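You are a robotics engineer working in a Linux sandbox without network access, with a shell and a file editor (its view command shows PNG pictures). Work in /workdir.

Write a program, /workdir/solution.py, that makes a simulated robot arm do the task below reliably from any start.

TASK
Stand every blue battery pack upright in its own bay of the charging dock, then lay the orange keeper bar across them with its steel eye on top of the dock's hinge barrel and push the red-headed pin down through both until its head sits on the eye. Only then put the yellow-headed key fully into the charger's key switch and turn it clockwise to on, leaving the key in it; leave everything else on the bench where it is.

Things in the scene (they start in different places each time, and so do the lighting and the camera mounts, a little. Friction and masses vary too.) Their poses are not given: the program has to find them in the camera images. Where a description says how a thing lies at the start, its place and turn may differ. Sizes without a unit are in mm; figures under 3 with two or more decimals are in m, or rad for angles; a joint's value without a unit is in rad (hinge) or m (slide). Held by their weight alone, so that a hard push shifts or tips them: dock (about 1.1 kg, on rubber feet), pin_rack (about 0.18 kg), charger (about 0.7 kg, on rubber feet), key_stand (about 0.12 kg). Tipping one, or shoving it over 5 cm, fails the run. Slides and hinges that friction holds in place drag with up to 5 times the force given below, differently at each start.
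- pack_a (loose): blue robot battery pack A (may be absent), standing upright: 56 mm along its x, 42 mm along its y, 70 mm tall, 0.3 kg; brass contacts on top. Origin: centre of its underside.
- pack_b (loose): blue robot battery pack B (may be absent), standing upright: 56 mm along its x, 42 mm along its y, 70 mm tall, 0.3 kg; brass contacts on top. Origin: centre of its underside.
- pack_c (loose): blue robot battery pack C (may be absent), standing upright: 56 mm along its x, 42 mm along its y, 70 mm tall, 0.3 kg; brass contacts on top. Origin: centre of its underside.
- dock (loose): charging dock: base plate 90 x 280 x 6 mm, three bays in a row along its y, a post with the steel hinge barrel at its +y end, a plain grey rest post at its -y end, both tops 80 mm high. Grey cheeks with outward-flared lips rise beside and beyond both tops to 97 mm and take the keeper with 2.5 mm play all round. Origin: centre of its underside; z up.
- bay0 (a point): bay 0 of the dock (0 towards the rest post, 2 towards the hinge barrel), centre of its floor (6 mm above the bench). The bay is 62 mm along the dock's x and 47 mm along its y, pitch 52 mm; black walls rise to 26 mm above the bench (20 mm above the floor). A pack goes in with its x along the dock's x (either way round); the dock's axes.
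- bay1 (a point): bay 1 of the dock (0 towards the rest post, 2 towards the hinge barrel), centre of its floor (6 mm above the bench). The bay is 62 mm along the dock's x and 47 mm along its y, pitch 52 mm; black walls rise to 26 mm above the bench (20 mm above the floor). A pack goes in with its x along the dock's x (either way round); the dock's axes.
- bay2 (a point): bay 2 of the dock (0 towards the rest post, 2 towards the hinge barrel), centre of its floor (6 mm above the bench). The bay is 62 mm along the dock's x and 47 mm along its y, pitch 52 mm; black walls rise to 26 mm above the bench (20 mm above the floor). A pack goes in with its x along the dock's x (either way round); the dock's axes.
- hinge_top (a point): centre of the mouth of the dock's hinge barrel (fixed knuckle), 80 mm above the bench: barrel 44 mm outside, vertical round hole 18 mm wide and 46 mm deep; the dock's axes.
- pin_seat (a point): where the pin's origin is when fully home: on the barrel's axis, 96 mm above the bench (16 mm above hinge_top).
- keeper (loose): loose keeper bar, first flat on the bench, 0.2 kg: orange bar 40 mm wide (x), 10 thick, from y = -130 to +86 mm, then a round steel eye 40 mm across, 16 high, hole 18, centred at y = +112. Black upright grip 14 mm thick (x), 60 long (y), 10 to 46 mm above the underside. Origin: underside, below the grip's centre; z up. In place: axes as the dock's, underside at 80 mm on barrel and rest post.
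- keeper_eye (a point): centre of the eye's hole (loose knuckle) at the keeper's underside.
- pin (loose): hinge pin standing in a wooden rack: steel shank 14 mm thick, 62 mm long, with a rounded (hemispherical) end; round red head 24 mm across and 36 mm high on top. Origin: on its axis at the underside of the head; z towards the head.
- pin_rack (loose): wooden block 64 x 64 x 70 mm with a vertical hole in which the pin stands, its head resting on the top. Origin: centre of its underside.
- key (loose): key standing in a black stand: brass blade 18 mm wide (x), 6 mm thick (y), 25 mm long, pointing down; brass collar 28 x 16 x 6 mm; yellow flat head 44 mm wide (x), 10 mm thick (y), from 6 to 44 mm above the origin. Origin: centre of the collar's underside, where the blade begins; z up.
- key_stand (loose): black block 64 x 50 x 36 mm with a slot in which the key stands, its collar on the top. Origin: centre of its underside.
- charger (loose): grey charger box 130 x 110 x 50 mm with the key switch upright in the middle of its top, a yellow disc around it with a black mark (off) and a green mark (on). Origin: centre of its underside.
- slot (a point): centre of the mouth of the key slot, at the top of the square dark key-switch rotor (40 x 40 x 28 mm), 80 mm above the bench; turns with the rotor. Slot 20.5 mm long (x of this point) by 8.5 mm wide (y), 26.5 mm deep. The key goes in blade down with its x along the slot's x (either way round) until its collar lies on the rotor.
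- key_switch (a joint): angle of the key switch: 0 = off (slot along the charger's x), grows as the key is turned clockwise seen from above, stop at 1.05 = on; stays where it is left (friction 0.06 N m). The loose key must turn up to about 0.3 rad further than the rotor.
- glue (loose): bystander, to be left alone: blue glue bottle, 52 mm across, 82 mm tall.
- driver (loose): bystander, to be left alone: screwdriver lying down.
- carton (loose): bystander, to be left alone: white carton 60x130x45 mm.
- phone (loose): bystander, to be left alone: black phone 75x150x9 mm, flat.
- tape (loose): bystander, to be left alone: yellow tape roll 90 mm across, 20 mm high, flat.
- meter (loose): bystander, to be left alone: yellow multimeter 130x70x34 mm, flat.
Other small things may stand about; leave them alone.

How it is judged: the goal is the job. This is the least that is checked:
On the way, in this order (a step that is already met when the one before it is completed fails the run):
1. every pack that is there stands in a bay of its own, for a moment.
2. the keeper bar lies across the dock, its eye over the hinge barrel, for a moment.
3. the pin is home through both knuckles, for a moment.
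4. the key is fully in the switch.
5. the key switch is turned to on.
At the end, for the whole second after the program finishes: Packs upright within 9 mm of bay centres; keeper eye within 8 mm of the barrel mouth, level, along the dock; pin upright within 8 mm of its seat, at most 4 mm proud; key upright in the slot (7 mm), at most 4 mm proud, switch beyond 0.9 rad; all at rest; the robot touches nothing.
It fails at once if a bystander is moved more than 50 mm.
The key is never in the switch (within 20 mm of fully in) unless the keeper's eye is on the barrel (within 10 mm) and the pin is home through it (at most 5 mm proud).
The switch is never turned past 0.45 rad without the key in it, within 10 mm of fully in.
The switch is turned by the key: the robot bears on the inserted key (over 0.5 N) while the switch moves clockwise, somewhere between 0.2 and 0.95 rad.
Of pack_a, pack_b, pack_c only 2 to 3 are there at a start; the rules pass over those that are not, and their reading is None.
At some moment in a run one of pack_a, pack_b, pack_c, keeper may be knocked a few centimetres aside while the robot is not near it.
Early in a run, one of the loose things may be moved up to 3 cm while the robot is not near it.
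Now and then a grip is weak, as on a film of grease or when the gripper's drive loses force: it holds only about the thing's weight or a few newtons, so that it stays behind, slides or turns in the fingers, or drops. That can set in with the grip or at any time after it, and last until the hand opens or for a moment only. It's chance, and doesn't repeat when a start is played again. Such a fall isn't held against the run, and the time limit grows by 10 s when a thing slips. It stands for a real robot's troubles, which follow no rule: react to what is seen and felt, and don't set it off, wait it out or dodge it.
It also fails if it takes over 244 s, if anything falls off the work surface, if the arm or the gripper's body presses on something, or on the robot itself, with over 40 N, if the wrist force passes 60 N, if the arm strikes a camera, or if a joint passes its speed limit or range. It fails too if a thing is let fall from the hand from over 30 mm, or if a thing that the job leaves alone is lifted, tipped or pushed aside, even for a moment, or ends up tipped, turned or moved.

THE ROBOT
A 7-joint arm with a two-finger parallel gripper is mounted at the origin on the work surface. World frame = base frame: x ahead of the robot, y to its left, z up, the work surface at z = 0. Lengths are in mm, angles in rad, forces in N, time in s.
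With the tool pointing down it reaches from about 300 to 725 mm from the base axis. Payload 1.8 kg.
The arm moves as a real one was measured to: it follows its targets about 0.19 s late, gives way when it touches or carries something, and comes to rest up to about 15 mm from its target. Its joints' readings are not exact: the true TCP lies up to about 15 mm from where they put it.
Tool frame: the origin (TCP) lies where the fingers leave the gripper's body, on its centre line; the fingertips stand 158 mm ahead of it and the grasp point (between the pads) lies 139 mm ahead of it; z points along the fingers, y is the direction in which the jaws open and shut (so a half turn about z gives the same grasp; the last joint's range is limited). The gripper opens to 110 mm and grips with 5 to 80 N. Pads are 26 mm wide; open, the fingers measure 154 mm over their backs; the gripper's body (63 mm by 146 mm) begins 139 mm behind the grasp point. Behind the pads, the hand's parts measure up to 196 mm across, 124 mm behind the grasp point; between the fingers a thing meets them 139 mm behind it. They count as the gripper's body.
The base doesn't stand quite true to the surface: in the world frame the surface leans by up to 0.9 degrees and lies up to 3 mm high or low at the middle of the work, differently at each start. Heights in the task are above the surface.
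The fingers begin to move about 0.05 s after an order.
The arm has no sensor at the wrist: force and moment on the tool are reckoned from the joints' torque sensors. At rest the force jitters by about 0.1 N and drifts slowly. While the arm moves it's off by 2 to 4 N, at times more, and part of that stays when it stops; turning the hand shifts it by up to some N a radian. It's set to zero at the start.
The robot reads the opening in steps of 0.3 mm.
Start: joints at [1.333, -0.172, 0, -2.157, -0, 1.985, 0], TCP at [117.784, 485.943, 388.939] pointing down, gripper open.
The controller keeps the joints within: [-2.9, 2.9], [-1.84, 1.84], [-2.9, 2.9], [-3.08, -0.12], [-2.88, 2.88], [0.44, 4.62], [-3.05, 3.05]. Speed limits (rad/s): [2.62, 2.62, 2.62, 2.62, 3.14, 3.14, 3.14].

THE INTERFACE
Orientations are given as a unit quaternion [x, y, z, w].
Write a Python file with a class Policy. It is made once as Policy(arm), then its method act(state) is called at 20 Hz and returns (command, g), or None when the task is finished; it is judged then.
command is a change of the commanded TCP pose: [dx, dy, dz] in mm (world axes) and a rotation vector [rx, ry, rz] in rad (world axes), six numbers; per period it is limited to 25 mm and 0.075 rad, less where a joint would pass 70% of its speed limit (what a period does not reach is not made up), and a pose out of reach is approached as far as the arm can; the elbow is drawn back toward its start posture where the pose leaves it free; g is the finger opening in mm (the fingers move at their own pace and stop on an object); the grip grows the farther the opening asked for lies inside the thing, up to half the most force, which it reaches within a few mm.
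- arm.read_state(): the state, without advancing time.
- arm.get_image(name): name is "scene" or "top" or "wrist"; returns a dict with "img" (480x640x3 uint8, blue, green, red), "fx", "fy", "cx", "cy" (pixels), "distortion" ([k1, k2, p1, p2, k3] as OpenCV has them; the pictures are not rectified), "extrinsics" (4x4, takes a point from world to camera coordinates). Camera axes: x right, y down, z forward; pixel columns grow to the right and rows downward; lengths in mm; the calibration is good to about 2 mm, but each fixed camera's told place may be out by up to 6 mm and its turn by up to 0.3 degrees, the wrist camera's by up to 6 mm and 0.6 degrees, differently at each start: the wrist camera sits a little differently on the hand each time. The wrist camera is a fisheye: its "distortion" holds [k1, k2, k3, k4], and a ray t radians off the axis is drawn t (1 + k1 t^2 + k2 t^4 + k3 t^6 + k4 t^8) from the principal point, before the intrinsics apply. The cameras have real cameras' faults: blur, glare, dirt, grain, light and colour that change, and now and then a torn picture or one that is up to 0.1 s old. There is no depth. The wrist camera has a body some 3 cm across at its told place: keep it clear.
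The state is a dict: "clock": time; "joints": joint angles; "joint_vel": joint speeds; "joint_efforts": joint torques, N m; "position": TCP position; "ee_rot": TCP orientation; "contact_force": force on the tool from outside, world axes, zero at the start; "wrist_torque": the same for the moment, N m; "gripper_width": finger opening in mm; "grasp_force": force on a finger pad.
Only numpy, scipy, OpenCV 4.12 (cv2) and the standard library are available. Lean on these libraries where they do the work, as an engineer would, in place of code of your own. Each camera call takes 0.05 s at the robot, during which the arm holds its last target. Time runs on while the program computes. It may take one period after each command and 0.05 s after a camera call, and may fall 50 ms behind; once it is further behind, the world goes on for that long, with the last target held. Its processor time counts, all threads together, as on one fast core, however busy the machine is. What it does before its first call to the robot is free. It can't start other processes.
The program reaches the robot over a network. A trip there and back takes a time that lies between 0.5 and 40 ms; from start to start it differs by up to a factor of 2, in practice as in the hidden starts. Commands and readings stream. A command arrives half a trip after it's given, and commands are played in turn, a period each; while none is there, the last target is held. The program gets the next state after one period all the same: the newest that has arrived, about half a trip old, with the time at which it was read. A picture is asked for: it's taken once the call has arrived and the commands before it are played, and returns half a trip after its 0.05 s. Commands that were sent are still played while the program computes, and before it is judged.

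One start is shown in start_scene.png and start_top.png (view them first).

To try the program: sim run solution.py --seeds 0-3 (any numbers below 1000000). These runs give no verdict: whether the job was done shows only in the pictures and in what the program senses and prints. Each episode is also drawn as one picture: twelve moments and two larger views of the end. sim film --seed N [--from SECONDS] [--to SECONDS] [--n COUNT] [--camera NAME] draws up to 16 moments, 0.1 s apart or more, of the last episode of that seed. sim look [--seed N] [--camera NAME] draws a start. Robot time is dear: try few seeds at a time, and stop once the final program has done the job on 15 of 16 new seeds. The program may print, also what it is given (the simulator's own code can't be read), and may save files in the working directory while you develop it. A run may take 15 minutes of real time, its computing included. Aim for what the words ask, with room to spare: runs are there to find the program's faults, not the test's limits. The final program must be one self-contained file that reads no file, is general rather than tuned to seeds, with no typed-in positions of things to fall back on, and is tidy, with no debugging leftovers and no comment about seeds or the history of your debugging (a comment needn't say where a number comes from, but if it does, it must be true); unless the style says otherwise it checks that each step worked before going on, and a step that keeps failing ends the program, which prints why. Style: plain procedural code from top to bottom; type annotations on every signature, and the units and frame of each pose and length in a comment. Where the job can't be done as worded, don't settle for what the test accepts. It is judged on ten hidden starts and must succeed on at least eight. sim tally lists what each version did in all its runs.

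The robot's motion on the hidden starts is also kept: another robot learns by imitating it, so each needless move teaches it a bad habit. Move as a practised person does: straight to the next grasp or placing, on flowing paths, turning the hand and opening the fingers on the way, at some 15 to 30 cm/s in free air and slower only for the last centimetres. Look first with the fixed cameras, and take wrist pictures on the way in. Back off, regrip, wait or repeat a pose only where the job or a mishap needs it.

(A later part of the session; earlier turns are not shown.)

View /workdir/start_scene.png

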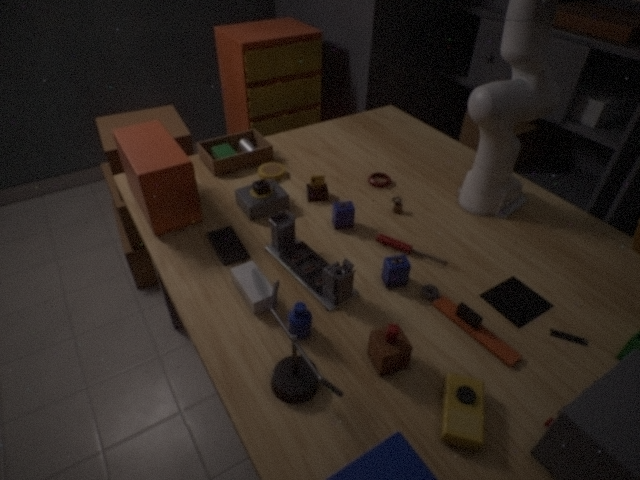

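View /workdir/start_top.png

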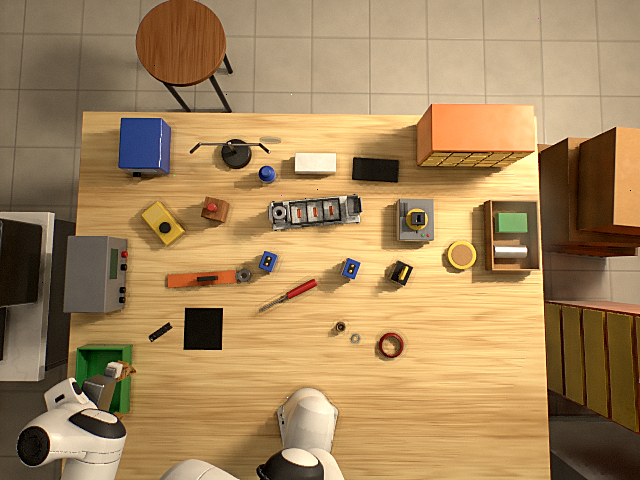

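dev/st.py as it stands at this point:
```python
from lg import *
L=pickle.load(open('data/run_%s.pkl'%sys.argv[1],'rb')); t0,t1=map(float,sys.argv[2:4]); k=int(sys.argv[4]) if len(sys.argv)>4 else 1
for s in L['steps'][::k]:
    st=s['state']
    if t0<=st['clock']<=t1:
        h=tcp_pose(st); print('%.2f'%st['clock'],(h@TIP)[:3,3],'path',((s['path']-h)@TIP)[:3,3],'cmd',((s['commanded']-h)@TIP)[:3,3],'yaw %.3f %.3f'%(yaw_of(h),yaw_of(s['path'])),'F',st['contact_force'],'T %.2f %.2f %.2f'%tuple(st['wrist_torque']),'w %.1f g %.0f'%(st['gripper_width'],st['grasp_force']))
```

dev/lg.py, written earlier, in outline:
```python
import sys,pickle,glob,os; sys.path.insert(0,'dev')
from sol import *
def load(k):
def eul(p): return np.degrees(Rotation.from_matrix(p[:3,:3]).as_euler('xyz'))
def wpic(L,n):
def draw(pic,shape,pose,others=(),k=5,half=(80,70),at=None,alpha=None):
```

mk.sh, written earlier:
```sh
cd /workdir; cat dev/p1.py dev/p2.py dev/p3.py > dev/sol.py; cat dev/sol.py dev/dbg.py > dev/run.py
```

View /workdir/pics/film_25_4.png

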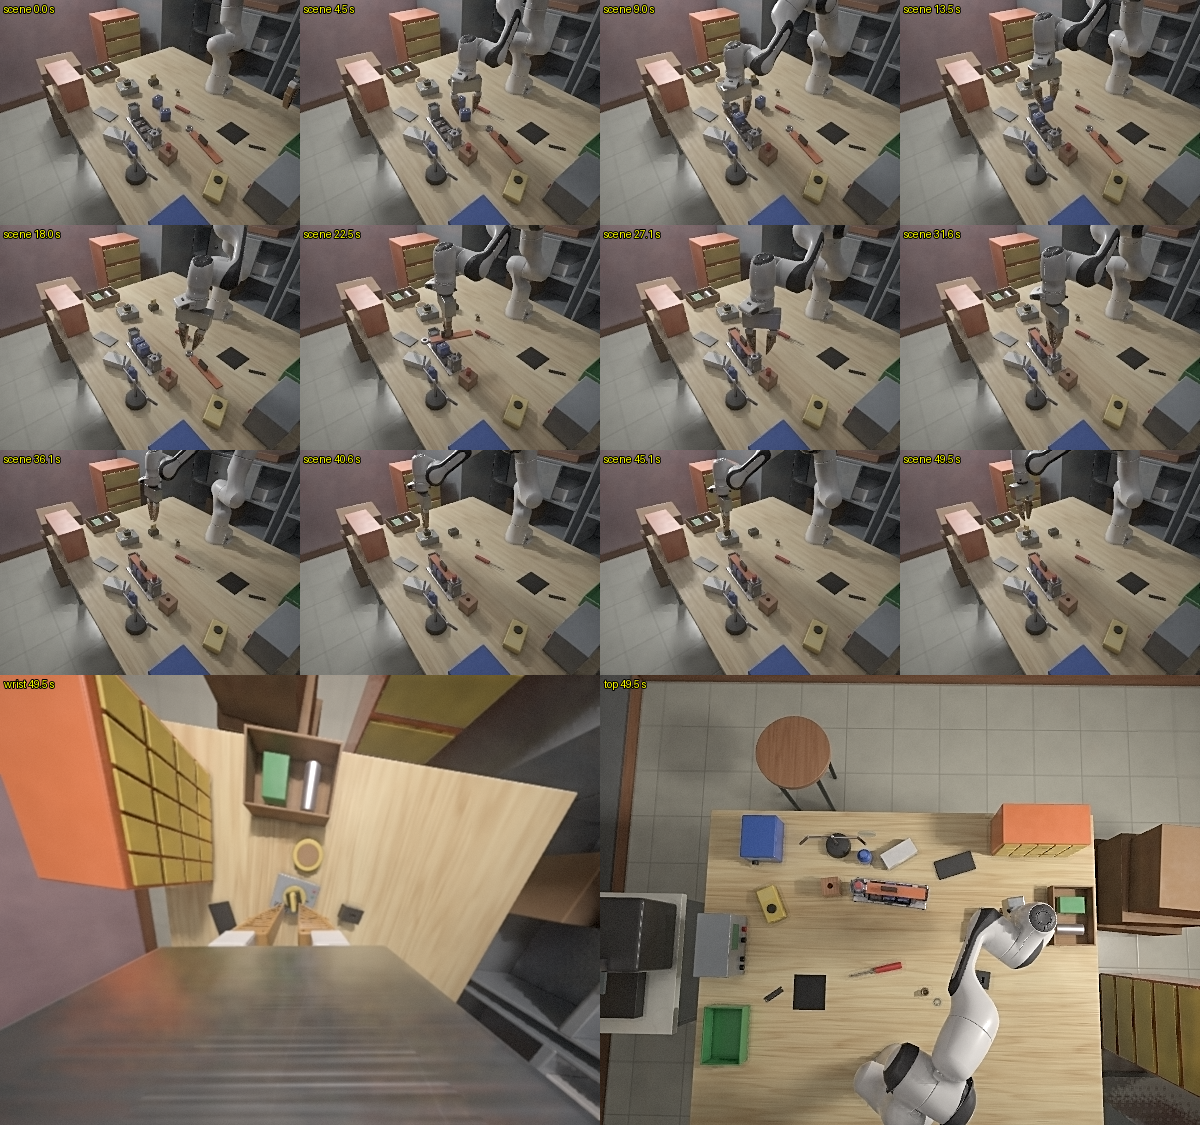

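```bash
cd /workdir; export OMP_NUM_THREADS=1 OPENBLAS_NUM_THREADS=1; python3 dev/lg.py 24576 20 26 held | cut -c1-180; python3 dev/st.py 24576 20.4 24 4 | cut -c1-40,120-; cat > dev/t8.py <<'E'
from lg import *
ims=[]
for key in ('96390','24576','25879'):
    L=load(key); ch=[a for t,n,k,a in L['ev'] if k=='track' and a[0][0]=='charger'][-1][4]
    N=len(L['shots'])
    for n in range(N-3,N):
        pic,hand=wpic(L,n); kp=upright(ch); kp=kp@turned(heading_of(hand)-yaw_of(kp))
        case,cov,sh=fit(pic,CASE,ch,[(ROTOR,ch@turned(-1)),(KEY,kp)],np.array([5,5,4,.008,.008,.1]),12)
        kp=case@turned(heading_of(hand)-yaw_of(case))
        o=[fit(pic,ROTOR,case@turned(-a),[(CASE,case),(KEY,kp)],np.array([.7,.7,.7,.002,.002,.15]),5) for a in (.15,.45,.75,1.05)]
        k=fit(pic,KEY,kp,[(CASE,case),(ROTOR,o[-1][0])],np.array([.7,.7,8,.01,.01,.08]),8)
        print(key,n,'case',difference(ch,case)*[1,1,1,57,57,57],'%.2f'%sh,'rotor',['%.2f %.2f'%(wrapped(yaw_of(case)-yaw_of(p)),s) for p,_,s in o],'key',difference(kp,k[0])*[1,1,1,57,57,57],'%.2f sd %.1f'%(k[2],k[1][2,2]**.5))
        ims.append(draw(pic,ROTOR,max(o,key=lambda r:r[2])[0],[(KEY,kp)],k=4,half=(70,60)))
tile(ims,3,'pics/a.png')
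E
python3 dev/t8.py
```

View /workdir/pics/a.png

```text
22.62 #25 held keeper prior [ -0.5   0.  171.1] fit [ -0.4  -0.1 175.3] [-176.3   -0.1   89.9] sd [0.5 0.3 2.3] share 0.46 hand [631.  33. 306.] cpu 83
20.59 [451.4 287.3   8.7] path [0.6 0.5 w 12.0 g 40
20.79 [451.8 287.5  10.2] path [ 0.2  0.-0.47 w 12.0 g 40
20.99 [452.7 287.3  29. ] path [ 2.3 -3.-0.42 w 12.0 g 40
21.19 [458.1 287.1  73.4] path [ 15.3 -2-0.99 -0.44 w 12.0 g 40
21.39 [470.6 268.8 122. ] path [ 33.9 -5-0.82 -0.46 w 12.0 g 40
21.59 [497.7 225.3 145. ] path [ 39.1 -565 -0.48 w 12.0 g 40
21.79 [528.3 174.1 142.3] path [ 41.  -5-0.70 -0.46 w 12.0 g 40
22.06 [563.8 121.5 137.1] path [ 38.  -4-0.63 -0.49 w 12.0 g 40
22.26 [590.   88.  138.4] path [ 34.6 -4-0.56 -0.49 w 12.0 g 40
22.52 [622.7  40.3 138. ] path [10.4 -4.-0.33 w 12.0 g 40
22.79 [634.3  33.4 135.1] path [ 1.  -2.0.23 w 12.0 g 40
22.99 [636.9  32.8 135.2] path [-1.1 -4..18 w 12.0 g 40
23.19 [637.4  29.7 135.6] path [-1.4 -1.15 w 12.0 g 40
23.39 [637.3  28.3 135.6] path [-1.3 -0.08 w 12.0 g 40
23.59 [637.1  28.6 135.3] path [-1.1 -1.02 w 12.0 g 40
23.79 [636.9  28.8 135.2] path [-0.8 -1.03 w 12.0 g 40
23.99 [636.8  28.7 134.8] path [-0.8 -1.02 w 12.0 g 40
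96390 40 case [ 1.3  2.2 -0.5  0.1 -0.2 -0.2] 0.48 rotor ['0.13 0.17', '0.56 0.12', '1.06 0.56', '1.07 0.62'] key [0. 0. 0. 0. 0. 0.] 0.00 sd 8.0
96390 41 case [ 1.3  2.3 -0.8  0.1 -0.1 -0.1] 0.44 rotor ['0.02 0.15', '0.56 0.11', '1.05 0.47', '1.07 0.51'] key [-0.2  0.1 -2.9 -0.  -0.2  7.4] 0.38 sd 4.2
96390 42 case [ 1.4 -0.4  0.3  0.  -0.  -0.3] 0.73 rotor ['-0.21 0.13', '0.67 0.09', '1.05 0.47', '1.06 0.56'] key [-0.2 -0.  -5.8  0.1 -0.1  4.3] 0.53 sd 3.3
24576 45 case [ 1.2  2.4 -0.   0.1 -0.  -0.3] 0.55 rotor ['-0.18 0.21', '0.34 0.24', '1.06 0.42', '1.07 0.53'] key [ 0.   0.  -0.6 -0.  -0.   0.1] 0.50 sd 5.3
24576 46 case [ 1.2  2.2  0.2  0.1  0.  -0.9] 0.53 rotor ['-0.25 0.25', '0.42 0.12', '1.00 0.28', '1.07 0.52'] key [-0.2  0.2 -0.3 -0.1 -0.   6.6] 0.40 sd 4.4
24576 47 case [ 0.7 -0.1  1.  -0.   0.  -1.1] 0.74 rotor ['-0.25 0.16', '0.45 0.07', '1.05 0.48', '1.06 0.53'] key [ 0.2  0.  -2.3  0.  -0.2  4.4] 0.49 sd 3.5
25879 56 case [ 0.1  0.1 -0.4 -0.1  0.1  0.4] 0.80 rotor ['0.02 0.54', '0.08 0.39', '0.35 0.14', '1.50 0.37'] key [ 0.2  0.1 -5.2  0.   0.1  0. ] 0.28 sd 4.3
25879 57 case [ 2.1  3.  -0.2  0.1 -0.1 -0.8] 0.49 rotor ['-0.06 0.17', '0.44 0.06', '1.00 0.17', '1.06 0.38'] key [ 0.1  0.   0.4 -0.  -0.   0.9] 0.50 sd 5.6
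25879 58 case [ 1.9  0.9  0.  -0.1 -0.1 -1. ] 0.70 rotor ['-0.02 0.10', '0.58 0.09', '1.05 0.39', '1.06 0.43'] key [-0.3 -0.1 -3.8 -0.   0.   7.9] 0.34 sd 3.1
```

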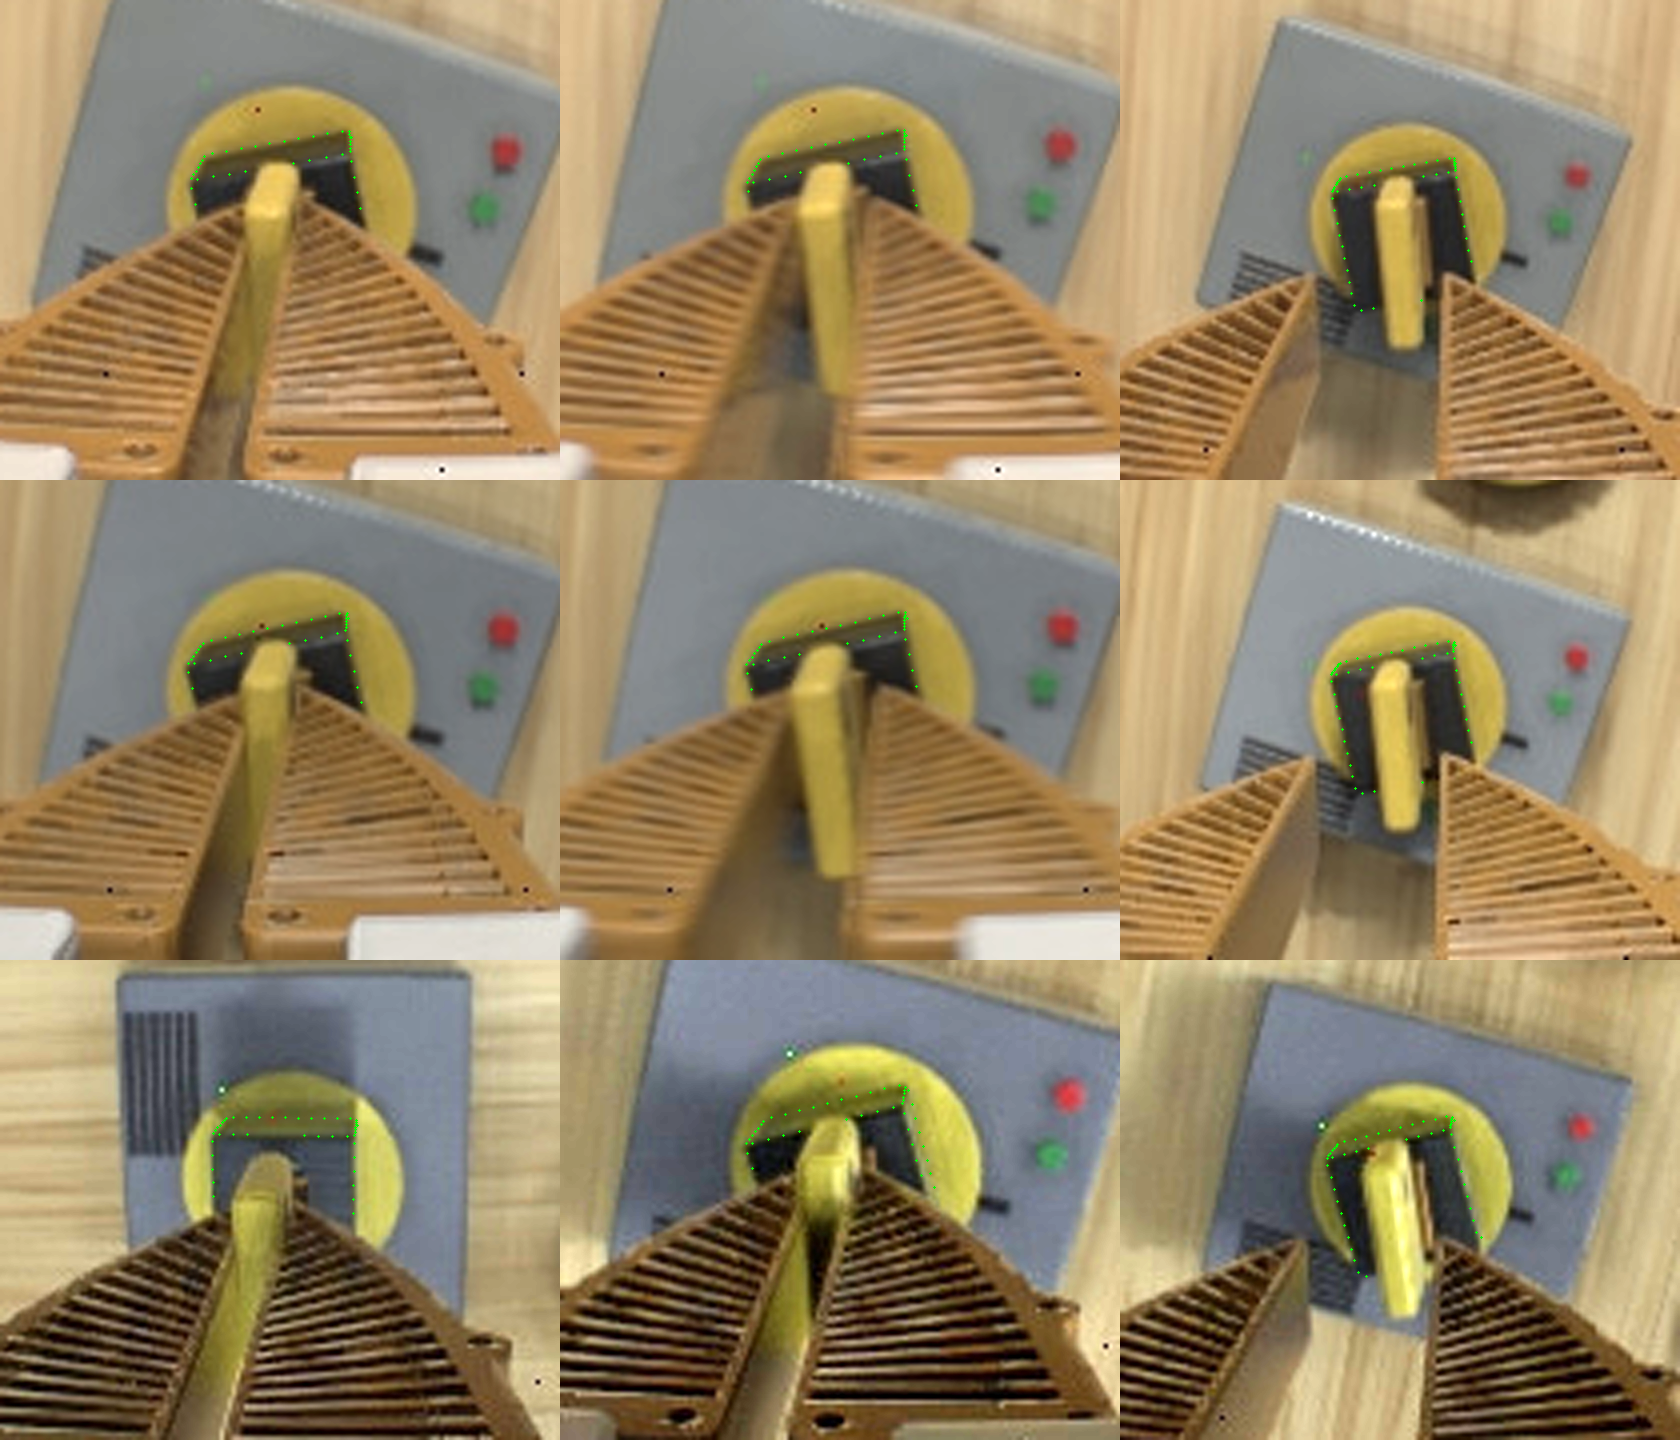

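```bash
cd /workdir && cat dev/mk.sh && cat dev/p1.py
```

```bash
cd /workdir && cat dev/p2.py && cat dev/dbg.py
```

```bash
cd /workdir && cat dev/p3.py
```

```bash
cd /workdir && cat dev/lg.py dev/st.py dev/t8.py dev/t6.py; ls -la data dev; sim tally
```

View /workdir/start_top.png

View /workdir/start_scene.png

```text
cd /workdir; cat dev/p1.py dev/p2.py dev/p3.py > dev/sol.py; cat dev/sol.py dev/dbg.py > dev/run.py
"""Load the charging dock, pin its keeper down and switch the charger on.

Units: mm, rad, s, N. A pose is a 4x4 matrix that takes a point from the frame of its thing to
the world frame (the robot's base frame, as the joints' readings give it), unless its comment
names another frame. Colours are blue, green, red.

The top camera finds the things; the wrist camera refines their poses on the way in, by fitting
the edges of a simple solid model. The whole job is one generator that yields a command a period.
"""
from __future__ import annotations

from dataclasses import dataclass, field
from typing import Any, Callable, Generator

import cv2
import numpy as np
from scipy import fft
from scipy.spatial.transform import Rotation

cv2.setNumThreads(1)

Array = np.ndarray
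Command = tuple[Array, float]  # change of the TCP pose (mm, rad; world axes), finger opening (mm)
Steps = Generator[Command, None, Any]


# ---------------------------------------------------------------------------------- poses

def pose_of(position: Any = (0, 0, 0), turn: Any = (0, 0, 0)) -> Array:
    """The pose with this position (mm) and rotation vector (rad)."""
    pose = np.eye(4)
    pose[:3, :3] = cv2.Rodrigues(np.array(turn, float))[0]
    pose[:3, 3] = position
    return pose


def apply(pose: Array, points: Any) -> Array:
    """Points (mm) taken from the pose's own frame to the frame it is given in."""
    return np.asarray(points, float) @ pose[:3, :3].T + pose[:3, 3]


def turn_between(start: Array, end: Array) -> Array:
    """Rotation vector (rad, in the frame both are given in) from one pose's axes to another's."""
    return Rotation.from_matrix(end[:3, :3] @ start[:3, :3].T).as_rotvec()


def difference(start: Array, end: Array) -> Array:
    """The shift (mm) and rotation vector (rad) that `nudged` needs to get from start to end."""
    return np.r_[end[:3, 3] - start[:3, 3], turn_between(start, end)]


def nudged(pose: Array, change: Any) -> Array:
    """The pose shifted (mm) and turned about its own origin (rad), along its parent's axes."""
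    result = pose_of(pose[:3, 3] + change[:3], change[3:])
    result[:3, :3] = result[:3, :3] @ pose[:3, :3]
    return result


def yaw_of(pose: Array) -> float:
    """Heading of the pose's x axis (rad)."""
    return float(np.arctan2(pose[1, 0], pose[0, 0]))


def wrapped(angle: float, period: float = 2 * np.pi) -> float:
    """The angle (rad) brought to within half a period of zero."""
    return (angle + period / 2) % period - period / 2


def unit(vectors: Array) -> Array:
    return vectors / np.maximum(np.linalg.norm(vectors, axis=-1, keepdims=True), 1e-9)


# --------------------------------------------------------------------------------- shapes

BENCH = (115, 160, 190)
SHADOW = (10, 10, 10)
BLACK = (40, 38, 36)
DARK = (66, 61, 57)
GREY = (122, 115, 110)
PLATE = (145, 145, 135)
STEEL = (160, 155, 150)
BLUE = (175, 75, 35)
ORANGE = (50, 100, 205)
COPPER = (60, 90, 165)
BRASS = (60, 125, 170)
RED = (50, 40, 185)
YELLOW = (50, 175, 190)
WOOD = (60, 80, 130)
FINGER = (40, 70, 100)

EDGE_STEP = 4.0  # mm between samples along an edge


@dataclass
class Shape:
    """Boxes and upright cylinders, in mm in the frame of their thing."""
    centre: Array
    half: Array
    is_round: Array
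    colour: Array
    points: Array  # samples of the edges
    tangents: Array
    weights: Array  # how far each sample is trusted


def box(x: Any, y: Any, z: Any, colour: tuple, trust: float = 1.0) -> tuple:
    """A box; each extent (mm) is a (from, to) pair, or a size that is centred on the origin."""
    low, high = np.array([e if isinstance(e, tuple) else (-e / 2, e / 2) for e in (x, y, z)]).T
    return (low + high) / 2, (high - low) / 2, False, colour, trust


def cylinder(x: float, y: float, across: float, z: tuple, colour: tuple,
             trust: float = 1.0) -> tuple:
    """An upright cylinder about (x, y) that spans z; all in mm."""
    half = np.array([across, across, z[1] - z[0]]) / 2
    return np.array([x, y, z[0] + half[2]]), half, True, colour, trust


def edge_samples(half: Array, is_round: bool) -> tuple[Array, Array]:
    """Points (mm from its centre) and directions on a solid's edges; of a thin one, the top's."""
    levels = (1,) if half[2] < 1 else (1, -1)
    if is_round:
        angle = np.linspace(0, 2 * np.pi, max(10, int(7 * half[0] / EDGE_STEP)), endpoint=False)
        cos, sin = np.cos(angle), np.sin(angle)
        return (np.vstack([np.c_[cos, sin, 0 * cos + level] * half for level in levels]),
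                np.vstack([np.c_[-sin, cos, 0 * cos] for _ in levels]))
    points, tangents = [], []
    for axis in range(3):
        count = int(2 * half[axis] / EDGE_STEP)
        for corner in ((1, 1), (-1, 1), (1, -1), (-1, -1)):
            if axis == 2 or corner[1] in levels:
                for along in (np.arange(count) + 0.5) * 2 / max(count, 1) - 1:
                    points.append(np.insert(np.array(corner, float), axis, along) * half)
                    tangents.append(np.eye(3)[axis])
    return np.reshape(points, (-1, 3)), np.reshape(tangents, (-1, 3))


def shape_of(*solids: tuple) -> Shape:
    centre, half, is_round, colour, trust = (np.array(column) for column in zip(*solids))
    points, tangents, weights = [], [], []
    for i in np.flatnonzero(trust):
        on_edges, along = edge_samples(half[i], is_round[i])
        points.append(on_edges + centre[i])
        tangents.append(along)
        weights.append(np.where(on_edges[:, 2] > 0.999 * half[i, 2], 1, 0.5) * trust[i])
    return Shape(centre, half, is_round, colour.astype(float),
                 np.vstack(points), np.vstack(tangents), np.concatenate(weights))


BAY_Y = (-52.0, 0.0, 52.0)  # mm, dock frame
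HINGE_Y = 112.0  # mm, dock frame and keeper frame
CHEEK_Y = ((97.0, 127.0), (-132.0, -100.0))  # mm, dock frame

# Bevelled things are drawn a little smaller than they are, as they appear in the pictures.
PACK = shape_of(box(55, 41, (0.5, 69.5), BLUE), box(30.2, 20, (69.5, 70.3), BLACK),
                cylinder(-9, 0, 9, (70, 71.5), BRASS), cylinder(9, 0, 9, (70, 71.5), BRASS))
DOCK = shape_of(
    box(90, 280, (0, 6), PLATE),
    *(box(x, 161, (6, 26), DARK) for x in ((-38, -31), (31, 38))),
    *(box(62, (y - 2.5, y + 2.5), (6, 26), DARK, 0.4) for y in (-78, -26, 26, 78)),
    *(box(30, (y - 6, y + 6), (6, 6.4), COPPER, 2) for y in BAY_Y),
    box(50, (88, 137), (6, 60), DARK, 0), box(44, (80.5, 88.5), (26, 79), GREY, 0.5),
    cylinder(0, HINGE_Y, 43, (60, 80), STEEL), cylinder(0, HINGE_Y, 19, (80, 80.2), DARK, 2),
    box(54, (-132, -95), (6, 80), GREY, 0.3),
    *(box(x, y, (6, 90), GREY, 0) for x in ((-27, -22.5), (22.5, 27)) for y in CHEEK_Y),
    *(box(x, y, (95.2, 97), GREY) for x in ((-32, -24), (24, 32)) for y in CHEEK_Y),
    *(box(44, y, (6, 90), GREY, 0) for y in ((134.5, 139), (-137, -132.5))),
    *(box(44, y, (95.2, 97), GREY) for y in ((136, 143.5), (-141.5, -134))))
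KEEPER = shape_of(box(40, (-130, 86), (0, 10), ORANGE), box(14, 60, (10, 46), BLACK),
                  box(20, (86, 96), (0, 10), STEEL, 0), cylinder(0, HINGE_Y, 40, (0, 16), STEEL),
                  cylinder(0, HINGE_Y, 18, (16, 16.2), DARK))
PIN = shape_of(cylinder(0, 0, 24, (0, 36), RED), cylinder(0, 0, 14, (-58, 0), STEEL, 0.5))
RACK = shape_of(box(64, 64, (-70, 0), WOOD), cylinder(0, 0, 24, (0, 36), RED))
KEY_SOLIDS = (box(44, 10, (6, 44), YELLOW), box(28, 16, (0, 6), BRASS, 0.5))
KEY = shape_of(*KEY_SOLIDS, box(18, 6, (-25, 0), BRASS, 0.5))
STAND = shape_of(box(64, 50, (-36, 0), BLACK), *KEY_SOLIDS)
CASE_SOLIDS = (box(130, 110, (-80, -30), GREY), cylinder(0, 0, 69, (-30, -29.5), YELLOW),
               box((8, 52), (29, 51), (-30, -29.8), DARK, 0.3))
ROTOR_SOLIDS = (box(40, 40, (-28, 0), DARK, 2), box(23.5, 11.5, (0, 0.2), SHADOW, 3))
CASE, ROTOR = shape_of(*CASE_SOLIDS), shape_of(*ROTOR_SOLIDS)
CHARGER = shape_of(*CASE_SOLIDS, *ROTOR_SOLIDS)


def cast(shape: Shape, pose: Array, eye: Array, rays: Array) -> tuple[Array, Array]:
    """Distance (mm) and colour at which unit rays from the eye meet the shape at this pose."""
    start = ((eye - pose[:3, 3]) @ pose[:3, :3] - shape.centre).astype(np.float32)
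    half = shape.half.astype(np.float32)
    rays = (rays @ pose[:3, :3] + 1e-7).astype(np.float32)
    enter, leave = [], []
    for axis in range(3):
        pace = 1 / rays[:, axis, None]
        middle, reach = -start[:, axis] * pace, half[:, axis] * np.abs(pace)
        enter.append(middle - reach)
        leave.append(middle + reach)
    side_in, side_out = np.maximum(enter[0], enter[1]), np.minimum(leave[0], leave[1])
    if shape.is_round.any():
        x, y = start[shape.is_round, 0], start[shape.is_round, 1]
        dx, dy = rays[:, 0, None], rays[:, 1, None]
        flat = dx * dx + dy * dy
        inside = half[shape.is_round, 0] ** 2 * flat - (x * dy - y * dx) ** 2
        middle, reach = -(x * dx + y * dy) / flat, np.sign(inside) * np.sqrt(np.abs(inside)) / flat
        side_in[:, shape.is_round], side_out[:, shape.is_round] = middle - reach, middle + reach
    near = np.maximum(side_in, enter[2])
    near[(near > np.minimum(side_out, leave[2])) | (near < 0)] = np.inf
    each, solid = np.arange(len(rays)), near.argmin(axis=1)
    axis = np.argmax([along[each, solid] for along in enter], axis=0)
    axis = np.where(enter[2][each, solid] > side_in[each, solid], 2, np.minimum(axis, 1))
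    upward = pose[2, axis, None] ** 2
    gloss = (1 - np.abs(rays[each, axis, None])) ** 3  # a face seen aslant mirrors the bench
    return near[each, solid], (shape.colour[solid] * (1 - gloss) + gloss * BENCH) * (0.7 + 0.3 * upward)


def cast_all(scene: list[tuple[Shape, Array]], eye: Array, rays: Array) -> tuple[Array, Array]:
    """As `cast`, for several shapes at their poses, against the bench."""
    distance, colour = np.full(len(rays), np.inf), np.tile(np.array(BENCH, float), (len(rays), 1))
    for shape, pose in scene:
        hit, shade = cast(shape, pose, eye, rays)
        nearer = hit < distance
        distance[nearer], colour[nearer] = hit[nearer], shade[nearer]
    return distance, colour


# ------------------------------------------------------------------------------- pictures

# Brightness, red against green, yellow against blue; shadows change mostly the first.
OPPONENT = np.array([[0.25, 0.25, 0.25], [0, -1, 1], [-1, 0.5, 0.5]], np.float32)


@dataclass
class Picture:
    image: Array  # opponent colours
    lens: dict  # the camera's calibration, as the arm tells it
    camera: Array  # pose of the camera
    clear: Array  # per pixel: not hidden by the hand


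def picture_of(shot: dict, camera: Array) -> Picture:
    image = cv2.transform(shot["img"].astype(np.float32), OPPONENT)
    return Picture(image, shot, camera, np.ones(image.shape[:2], np.uint8))


def project(picture: Picture, points: Array) -> Array:
    """Pixels (column, row) of points given in the frame that the camera's pose is given in."""
    x, y, z = np.moveaxis((points - picture.camera[:3, 3]) @ picture.camera[:3, :3], -1, 0)
    lens, k = picture.lens, picture.lens["distortion"]
    radius = np.hypot(x, y) + 1e-9
    if len(k) == 4:
        off_axis, terms = np.arctan2(radius, z), (k[3], k[2], k[1], k[0], 1)
    else:
        off_axis, terms = radius / z, (k[4], k[1], k[0], 1)
    scale = off_axis * np.polyval(terms, off_axis ** 2) / radius
    return np.stack([lens["fx"] * x * scale + lens["cx"], lens["fy"] * y * scale + lens["cy"]], -1)


def sample(image: Array, pixels: Array) -> Array:
    """The image at a 2D array of pixels; zero outside it."""
    return cv2.remap(image, pixels.astype(np.float32), None, cv2.INTER_LINEAR)


# --------------------------------------------------------------------------- edge fitting

@dataclass
class Edges:
    """Samples of the edges that should be in view, in the frame the camera's pose is given in."""
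    points: Array  # mm
    across: Array  # unit vectors across the edge and the line of sight
    contrast: Array  # change of opponent colour expected along `across`
    weights: Array


def edges_in_view(picture: Picture, shape: Shape, pose: Array,
                  others: list[tuple[Shape, Array]]) -> Edges:
    """The edges of the shape at this pose that neither it, the others nor the hand hide."""
    eye = picture.camera[:3, 3]
    points, tangents, weights = [shape.points], [shape.tangents], [shape.weights]
    for i in np.flatnonzero(shape.is_round & (shape.half[:, 2] > 5)):
        toward = ((eye - pose[:3, 3]) @ pose[:3, :3] - shape.centre[i]) * (1, 1, 0)
        aside = np.cross((0, 0, 1), unit(toward)) * shape.half[i, 0]
        heights = np.arange(2 - shape.half[i, 2], shape.half[i, 2], EDGE_STEP)
        for flank in (aside, -aside):
            points.append(shape.centre[i] + flank + np.outer(heights, (0, 0, 1)))
            tangents.append(np.tile((0, 0, 1), (len(heights), 1)))
            weights.append(np.ones(len(heights)))
    points, weights = apply(pose, np.vstack(points)), np.concatenate(weights)
    distance = np.linalg.norm(points - eye, axis=1)
    rays = (points - eye) / distance[:, None]
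    across = np.cross(np.vstack(tangents) @ pose[:3, :3].T, rays)
    weights = weights * np.linalg.norm(across, axis=1)
    scene = [(shape, pose), *others]
    keep = np.flatnonzero(sample(picture.clear, project(picture, points)[None])[0])
    keep = keep[cast_all(scene, eye, rays[keep])[0] > distance[keep] - 1.5]
    points, across, distance = points[keep], unit(across[keep]), distance[keep]
    pixel = (distance / picture.lens["fx"])[:, None]
    (hit_a, colour_a), (hit_b, colour_b) = (
        cast_all(scene, eye, unit(points + side * pixel * across - eye)) for side in (0.9, -0.9))
    contrast = (colour_a - colour_b) @ OPPONENT.T
    strength = np.linalg.norm(contrast, axis=1)
    good = (strength > 1) & (np.minimum(hit_a, hit_b) > distance - 12 * pixel[:, 0])
    weights = weights[keep] * np.clip(strength / 60, 0.2, 1)
    return Edges(points[good], across[good], contrast[good], weights[good])


def fit_edges(picture: Picture, edges: Edges, origin: Array, spread: Array,
              reach: int) -> tuple[Array, Array, float]:
    """Move the edges as one body onto those in the picture, from up to `reach` pixels away.

    Returns their shift (mm) and turn about the origin (rad), its covariance, and the share of
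    the edges that was found. `spread` is the standard deviation of the move before the fit.
    """
    if len(edges.points) < 12:
        return np.zeros(6), np.diag(spread ** 2), 0.0
    pixels = project(picture, edges.points)
    per_mm = np.stack([project(picture, edges.points + axis) - pixels for axis in np.eye(3)], -1)
    sight = unit(edges.points - picture.camera[:3, 3])
    along = unit(np.einsum("nij,nj->ni", per_mm, np.cross(edges.across, sight)))
    normal = np.c_[-along[:, 1], along[:, 0]]
    normal *= np.sign(np.einsum("ni,nij,nj->n", normal, per_mm, edges.across))[:, None]
    by_shift = np.einsum("ni,nij->nj", normal, per_mm)
    jacobian = np.c_[by_shift, np.cross(edges.points - origin, by_shift)]

    # How much the picture looks like the expected edge, at each offset along the normal.
    offsets = np.arange(-reach - 3, reach + 3.1, 0.5)
    line = pixels[:, None] + offsets[:, None] * normal[:, None]
    profile = sum(sample(picture.image, line + side * along[:, None]) for side in (-1, 0, 1)) / 3
    slope = profile[:, 4:] + profile[:, 3:-1] - profile[:, 1:-3] - profile[:, :-4]
    offsets = offsets[2:-2]
    size = np.linalg.norm(slope, axis=2)
    response = np.einsum("nkc,nc->nk", slope, unit(edges.contrast))
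    vague = np.linalg.norm(edges.contrast, axis=1) < 35
    response = np.where(vague[:, None], size, np.maximum(response, 0) ** 2 / (size + 1e-6))
    response *= sample(picture.clear, line[:, 2:-2])
    floor = np.percentile(size, 35) + 1
    salience = response ** 2 / (response ** 2 + (2.5 * floor) ** 2)
    before, here, after = response[:, :-2], response[:, 1:-1], response[:, 2:]
    peak_at = offsets[1:-1] + 0.25 * (after - before) / np.maximum(2 * here - before - after, 1e-6)
    peak = np.where((here > before) & (here >= after), here, 0)
    each = np.arange(len(pixels))

    # The best of a grid of moves: across the line of sight, along it, and about the loosest axis.
    axes = np.zeros((4, 6))
    axes[:3, :3] = np.linalg.svd(sight.mean(axis=0)[None])[2][[1, 2, 0]]
    axes[3, 3 + spread[3:].argmax()] = 1
    axes /= np.percentile(np.abs(jacobian @ axes.T), 90, axis=0)[:, None] / 1.5
    counts = np.minimum(2 / np.linalg.norm(axes / spread, axis=1), np.array([1, 1, 0.4, 0.4]) * reach / 1.5)
    moves = np.stack(np.meshgrid(*(np.arange(-n, n + 1) for n in np.rint(counts))), -1).reshape(-1, 4) @ axes
    likeness = salience * np.sqrt(response / (response.max(axis=1, keepdims=True) + 1e-6))
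    likeness = cv2.dilate(likeness, np.ones((1, 3))) * edges.weights[:, None]
    few = each[::1 + len(each) // 130]
    column = np.clip(2 * (jacobian[few] @ moves.T - offsets[0]) + 0.5, 0, len(offsets) - 1)
    change = moves[likeness[few[:, None], column.astype(int)].sum(axis=0).argmax()]
    for width in (2.0, 1.6, 1.3, 1.0, 0.9, 0.8):
        miss = peak_at - (jacobian @ change)[:, None]
        chosen = (peak * np.exp(-0.5 * (miss / (1.3 * width)) ** 2)).argmax(axis=1)
        found = (salience[each, chosen + 1] * (peak[each, chosen] > 0)
                 / (1 + (miss[each, chosen] / width) ** 4))
        weighted = jacobian.T * edges.weights * found
        covariance = np.linalg.inv(weighted @ jacobian + np.diag(spread ** -2.0))
        change = covariance @ weighted @ np.where(found > 0, peak_at[each, chosen], 0)
    return change, covariance, float(edges.weights @ found / edges.weights.sum())


def fit(picture: Picture, shape: Shape, pose: Array, others: list[tuple[Shape, Array]],
        spread: Array, reach: int = 6) -> tuple[Array, Array, float]:
    """The shape's pose near this one, its covariance, and the share of its edges found."""
    for _ in range(2):
        edges = edges_in_view(picture, shape, pose, others)
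        change, covariance, share = fit_edges(picture, edges, pose[:3, 3], spread, reach)
        pose, reach = nudged(pose, change), 3
        if np.abs(change / (2, 2, 4, 0.03, 0.03, 0.03)).max() < 1:
            break
    return pose, covariance, share


# ------------------------------------------------------------------------------ searching

def outline(shape: Shape, pose: Array) -> Array:
    """The corners (mm) of the boxes around the solids of the shape at this pose."""
    corners = np.mgrid[-1:2:2, -1:2:2, -1:2:2].reshape(3, -1).T
    return apply(pose, (shape.centre[:, None] + corners * shape.half[:, None]).reshape(-1, 3))


def search(picture: Picture, shape: Shape, pose: Array, window: tuple[float, float],
           turns: Array, cell: float, count: int = 1) -> list[tuple[float, Array]]:
    """The best matches (correlation, pose) of the shape within `window` (mm; x, y) of this pose.

    It is tried at each of the turns (rad about the vertical), on a level grid of `cell` mm.
    """
    eye = picture.camera[:3, 3]
    poses = [nudged(pose, (0, 0, 0, 0, 0, turn)) for turn in turns]
    corners = np.vstack([outline(shape, turned) for turned in poses])
    level = 0.7 * corners[:, 2].max()
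    seen = (eye + (corners - eye) * (level - eye[2]) / (corners[:, 2:] - eye[2]))[:, :2]
    low, size = seen.min(axis=0) - 2 * cell, (np.ptp(seen, axis=0) / cell).astype(int) + 6
    span = np.ceil(np.array(window) / cell).astype(int)
    places = np.moveaxis(np.mgrid[:size[0] + 2 * span[0], :size[1] + 2 * span[1], :1][..., 0], 0, -1)
    places = (places - np.r_[span, 0]) * cell + np.r_[low, level]
    pixels = project(picture, places)
    clear = sample(picture.clear, pixels) > 0
    if clear.mean() < 0.3:
        return []
    view = sum(sample(picture.image, project(picture, places + cell * np.array(corner)))
               for corner in ((0.3, 0.3, 0), (0.3, -0.3, 0), (-0.3, 0.3, 0), (-0.3, -0.3, 0))) / 4
    view = (view - np.median(view[clear][::5], axis=0)) * clear[..., None]
    padded = [fft.next_fast_len(n, True) for n in clear.shape]
    spectra = fft.rfft2(np.array([*np.moveaxis(view, 2, 0), (view ** 2).sum(axis=2)]), padded)
    rays = unit(places[span[0]:span[0] + size[0], span[1]:span[1] + size[1]] - eye).reshape(-1, 3)
    scores = []
    for turned in poses:
        distance, colour = cast_all([(shape, turned)], eye, rays)
        inside = cv2.dilate(np.isfinite(distance).reshape(size).astype(np.float32),
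                            cv2.getStructuringElement(cv2.MORPH_ELLIPSE, (5, 5)))
        pattern = np.array([cv2.GaussianBlur(layer.reshape(size), (3, 3), 0.6)
                            for layer in OPPONENT @ colour.T.astype(np.float32)])
        pattern = (pattern - pattern[:, inside > 0].mean(axis=1)[:, None, None]) * inside
        kernels = fft.rfft2(np.array([*pattern, inside]) / inside.sum(), padded).conj()
        sums = fft.irfft2(np.array([(spectra[:3] * kernels[:3]).sum(axis=0), *spectra * kernels[3]]),
                          padded)[:, :2 * span[0] + 1, :2 * span[1] + 1]
        variance = sums[4] - (sums[1:4] ** 2).sum(axis=0) + 30
        scores.append(sums[0] / np.sqrt(variance * (pattern ** 2).sum() / inside.sum()))
    score, turn_at = np.max(scores, axis=0), np.argmax(scores, axis=0)
    matches = []
    for _ in range(count):
        row, column = np.unravel_index(score.argmax(), score.shape)
        shift = (np.array([row, column]) - span) * cell
        matches.append((float(score[row, column]),
                        nudged(poses[turn_at[row, column]], np.r_[shift, 0, 0, 0, 0])))
        cv2.circle(score, (int(column), int(row)), int(40 / cell), -1, -1)
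    return matches


# ------------------------------------------------------------------- the hand in the picture

# Points on a finger: (x, distance from its pad's face, z), mm, tool frame. Each line comes with
# the colours on its two sides: first the pad's outline, then that of the dark ribbed hollow.
FINGER_LINES = ((((12.4, 0.3, 157), (-12.7, 0.3, 157), (-12.7, 0.3, 70)), FINGER, BENCH),
                (((12.4, 31.5, 55), (12.4, 26.5, 85), (12.4, 18.6, 115)), SHADOW, FINGER),
                (((12.4, 1.8, 140), (12.4, 1.8, 50)), SHADOW, FINGER))
FINGER_HULL = np.array([(0, 159), (18, 124), (41, 76), (47, 15), (0, 15)])
PAD_HALF = 13.0  # mm, tool x


def hide_hand(picture: Picture, hand: Array, opening: float) -> None:
    """Mark the pixels that the fingers and the gripper's body cover; `hand` is the TCP's pose."""
    for side in (-1, 1):
        hull = [(x, side * (opening / 2 + y), z) for y, z in FINGER_HULL for x in (-PAD_HALF, PAD_HALF)]
        hull = cv2.convexHull(np.rint(project(picture, apply(hand, hull))).astype(np.int32))
        cv2.fillConvexPoly(picture.clear, hull, 0)
        cv2.polylines(picture.clear, [hull], True, 0, 4)
    rim = project(picture, apply(hand, [(33, y, -13) for y in range(-90, 91, 15)]))
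    body = np.vstack([rim, (640, rim[-1, 1]), (640, 480), (0, 480), (0, rim[0, 1])])
    cv2.fillPoly(picture.clear, [body.astype(np.int32)], 0)


def finger_edges(eye: Array, opening: float) -> Edges:
    """The edges of the open fingers as seen from the eye; tool frame."""
    points, across, contrast = [], [], []
    for side in (-1, 1):
        for corners, inner, outer in FINGER_LINES:
            corners = np.add(corners, (0, opening / 2, 0)) * (1, side, 1)
            for start, end in zip(corners, corners[1:]):
                count = int(np.linalg.norm((end - start) * (1, 1, 0.4)) / 1.2)
                points.append(start + np.outer((np.arange(count) + 0.5) / count, end - start))
                across.append(side * unit(np.cross(end - start, points[-1] - eye)))
                contrast += [OPPONENT @ np.subtract(inner, outer)] * count
    return Edges(np.vstack(points), np.vstack(across), np.array(contrast), np.ones(len(contrast)))


def wrist_mount(shot: dict, told: Array, opening: float) -> tuple[Array, float]:
    """The wrist camera's pose in the tool frame, from the fingers; and the share of them found."""
    eye = told[:3, 3]
    picture, edges = picture_of(shot, told), finger_edges(eye, opening)
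    for reach in (13, 4, 3):
        change, _, share = fit_edges(picture, edges, eye, np.repeat([3.5, 0.003], 3), reach)
        picture.camera = pose_of(eye) @ np.linalg.inv(nudged(pose_of(eye), change)) @ picture.camera
    return picture.camera, share
```

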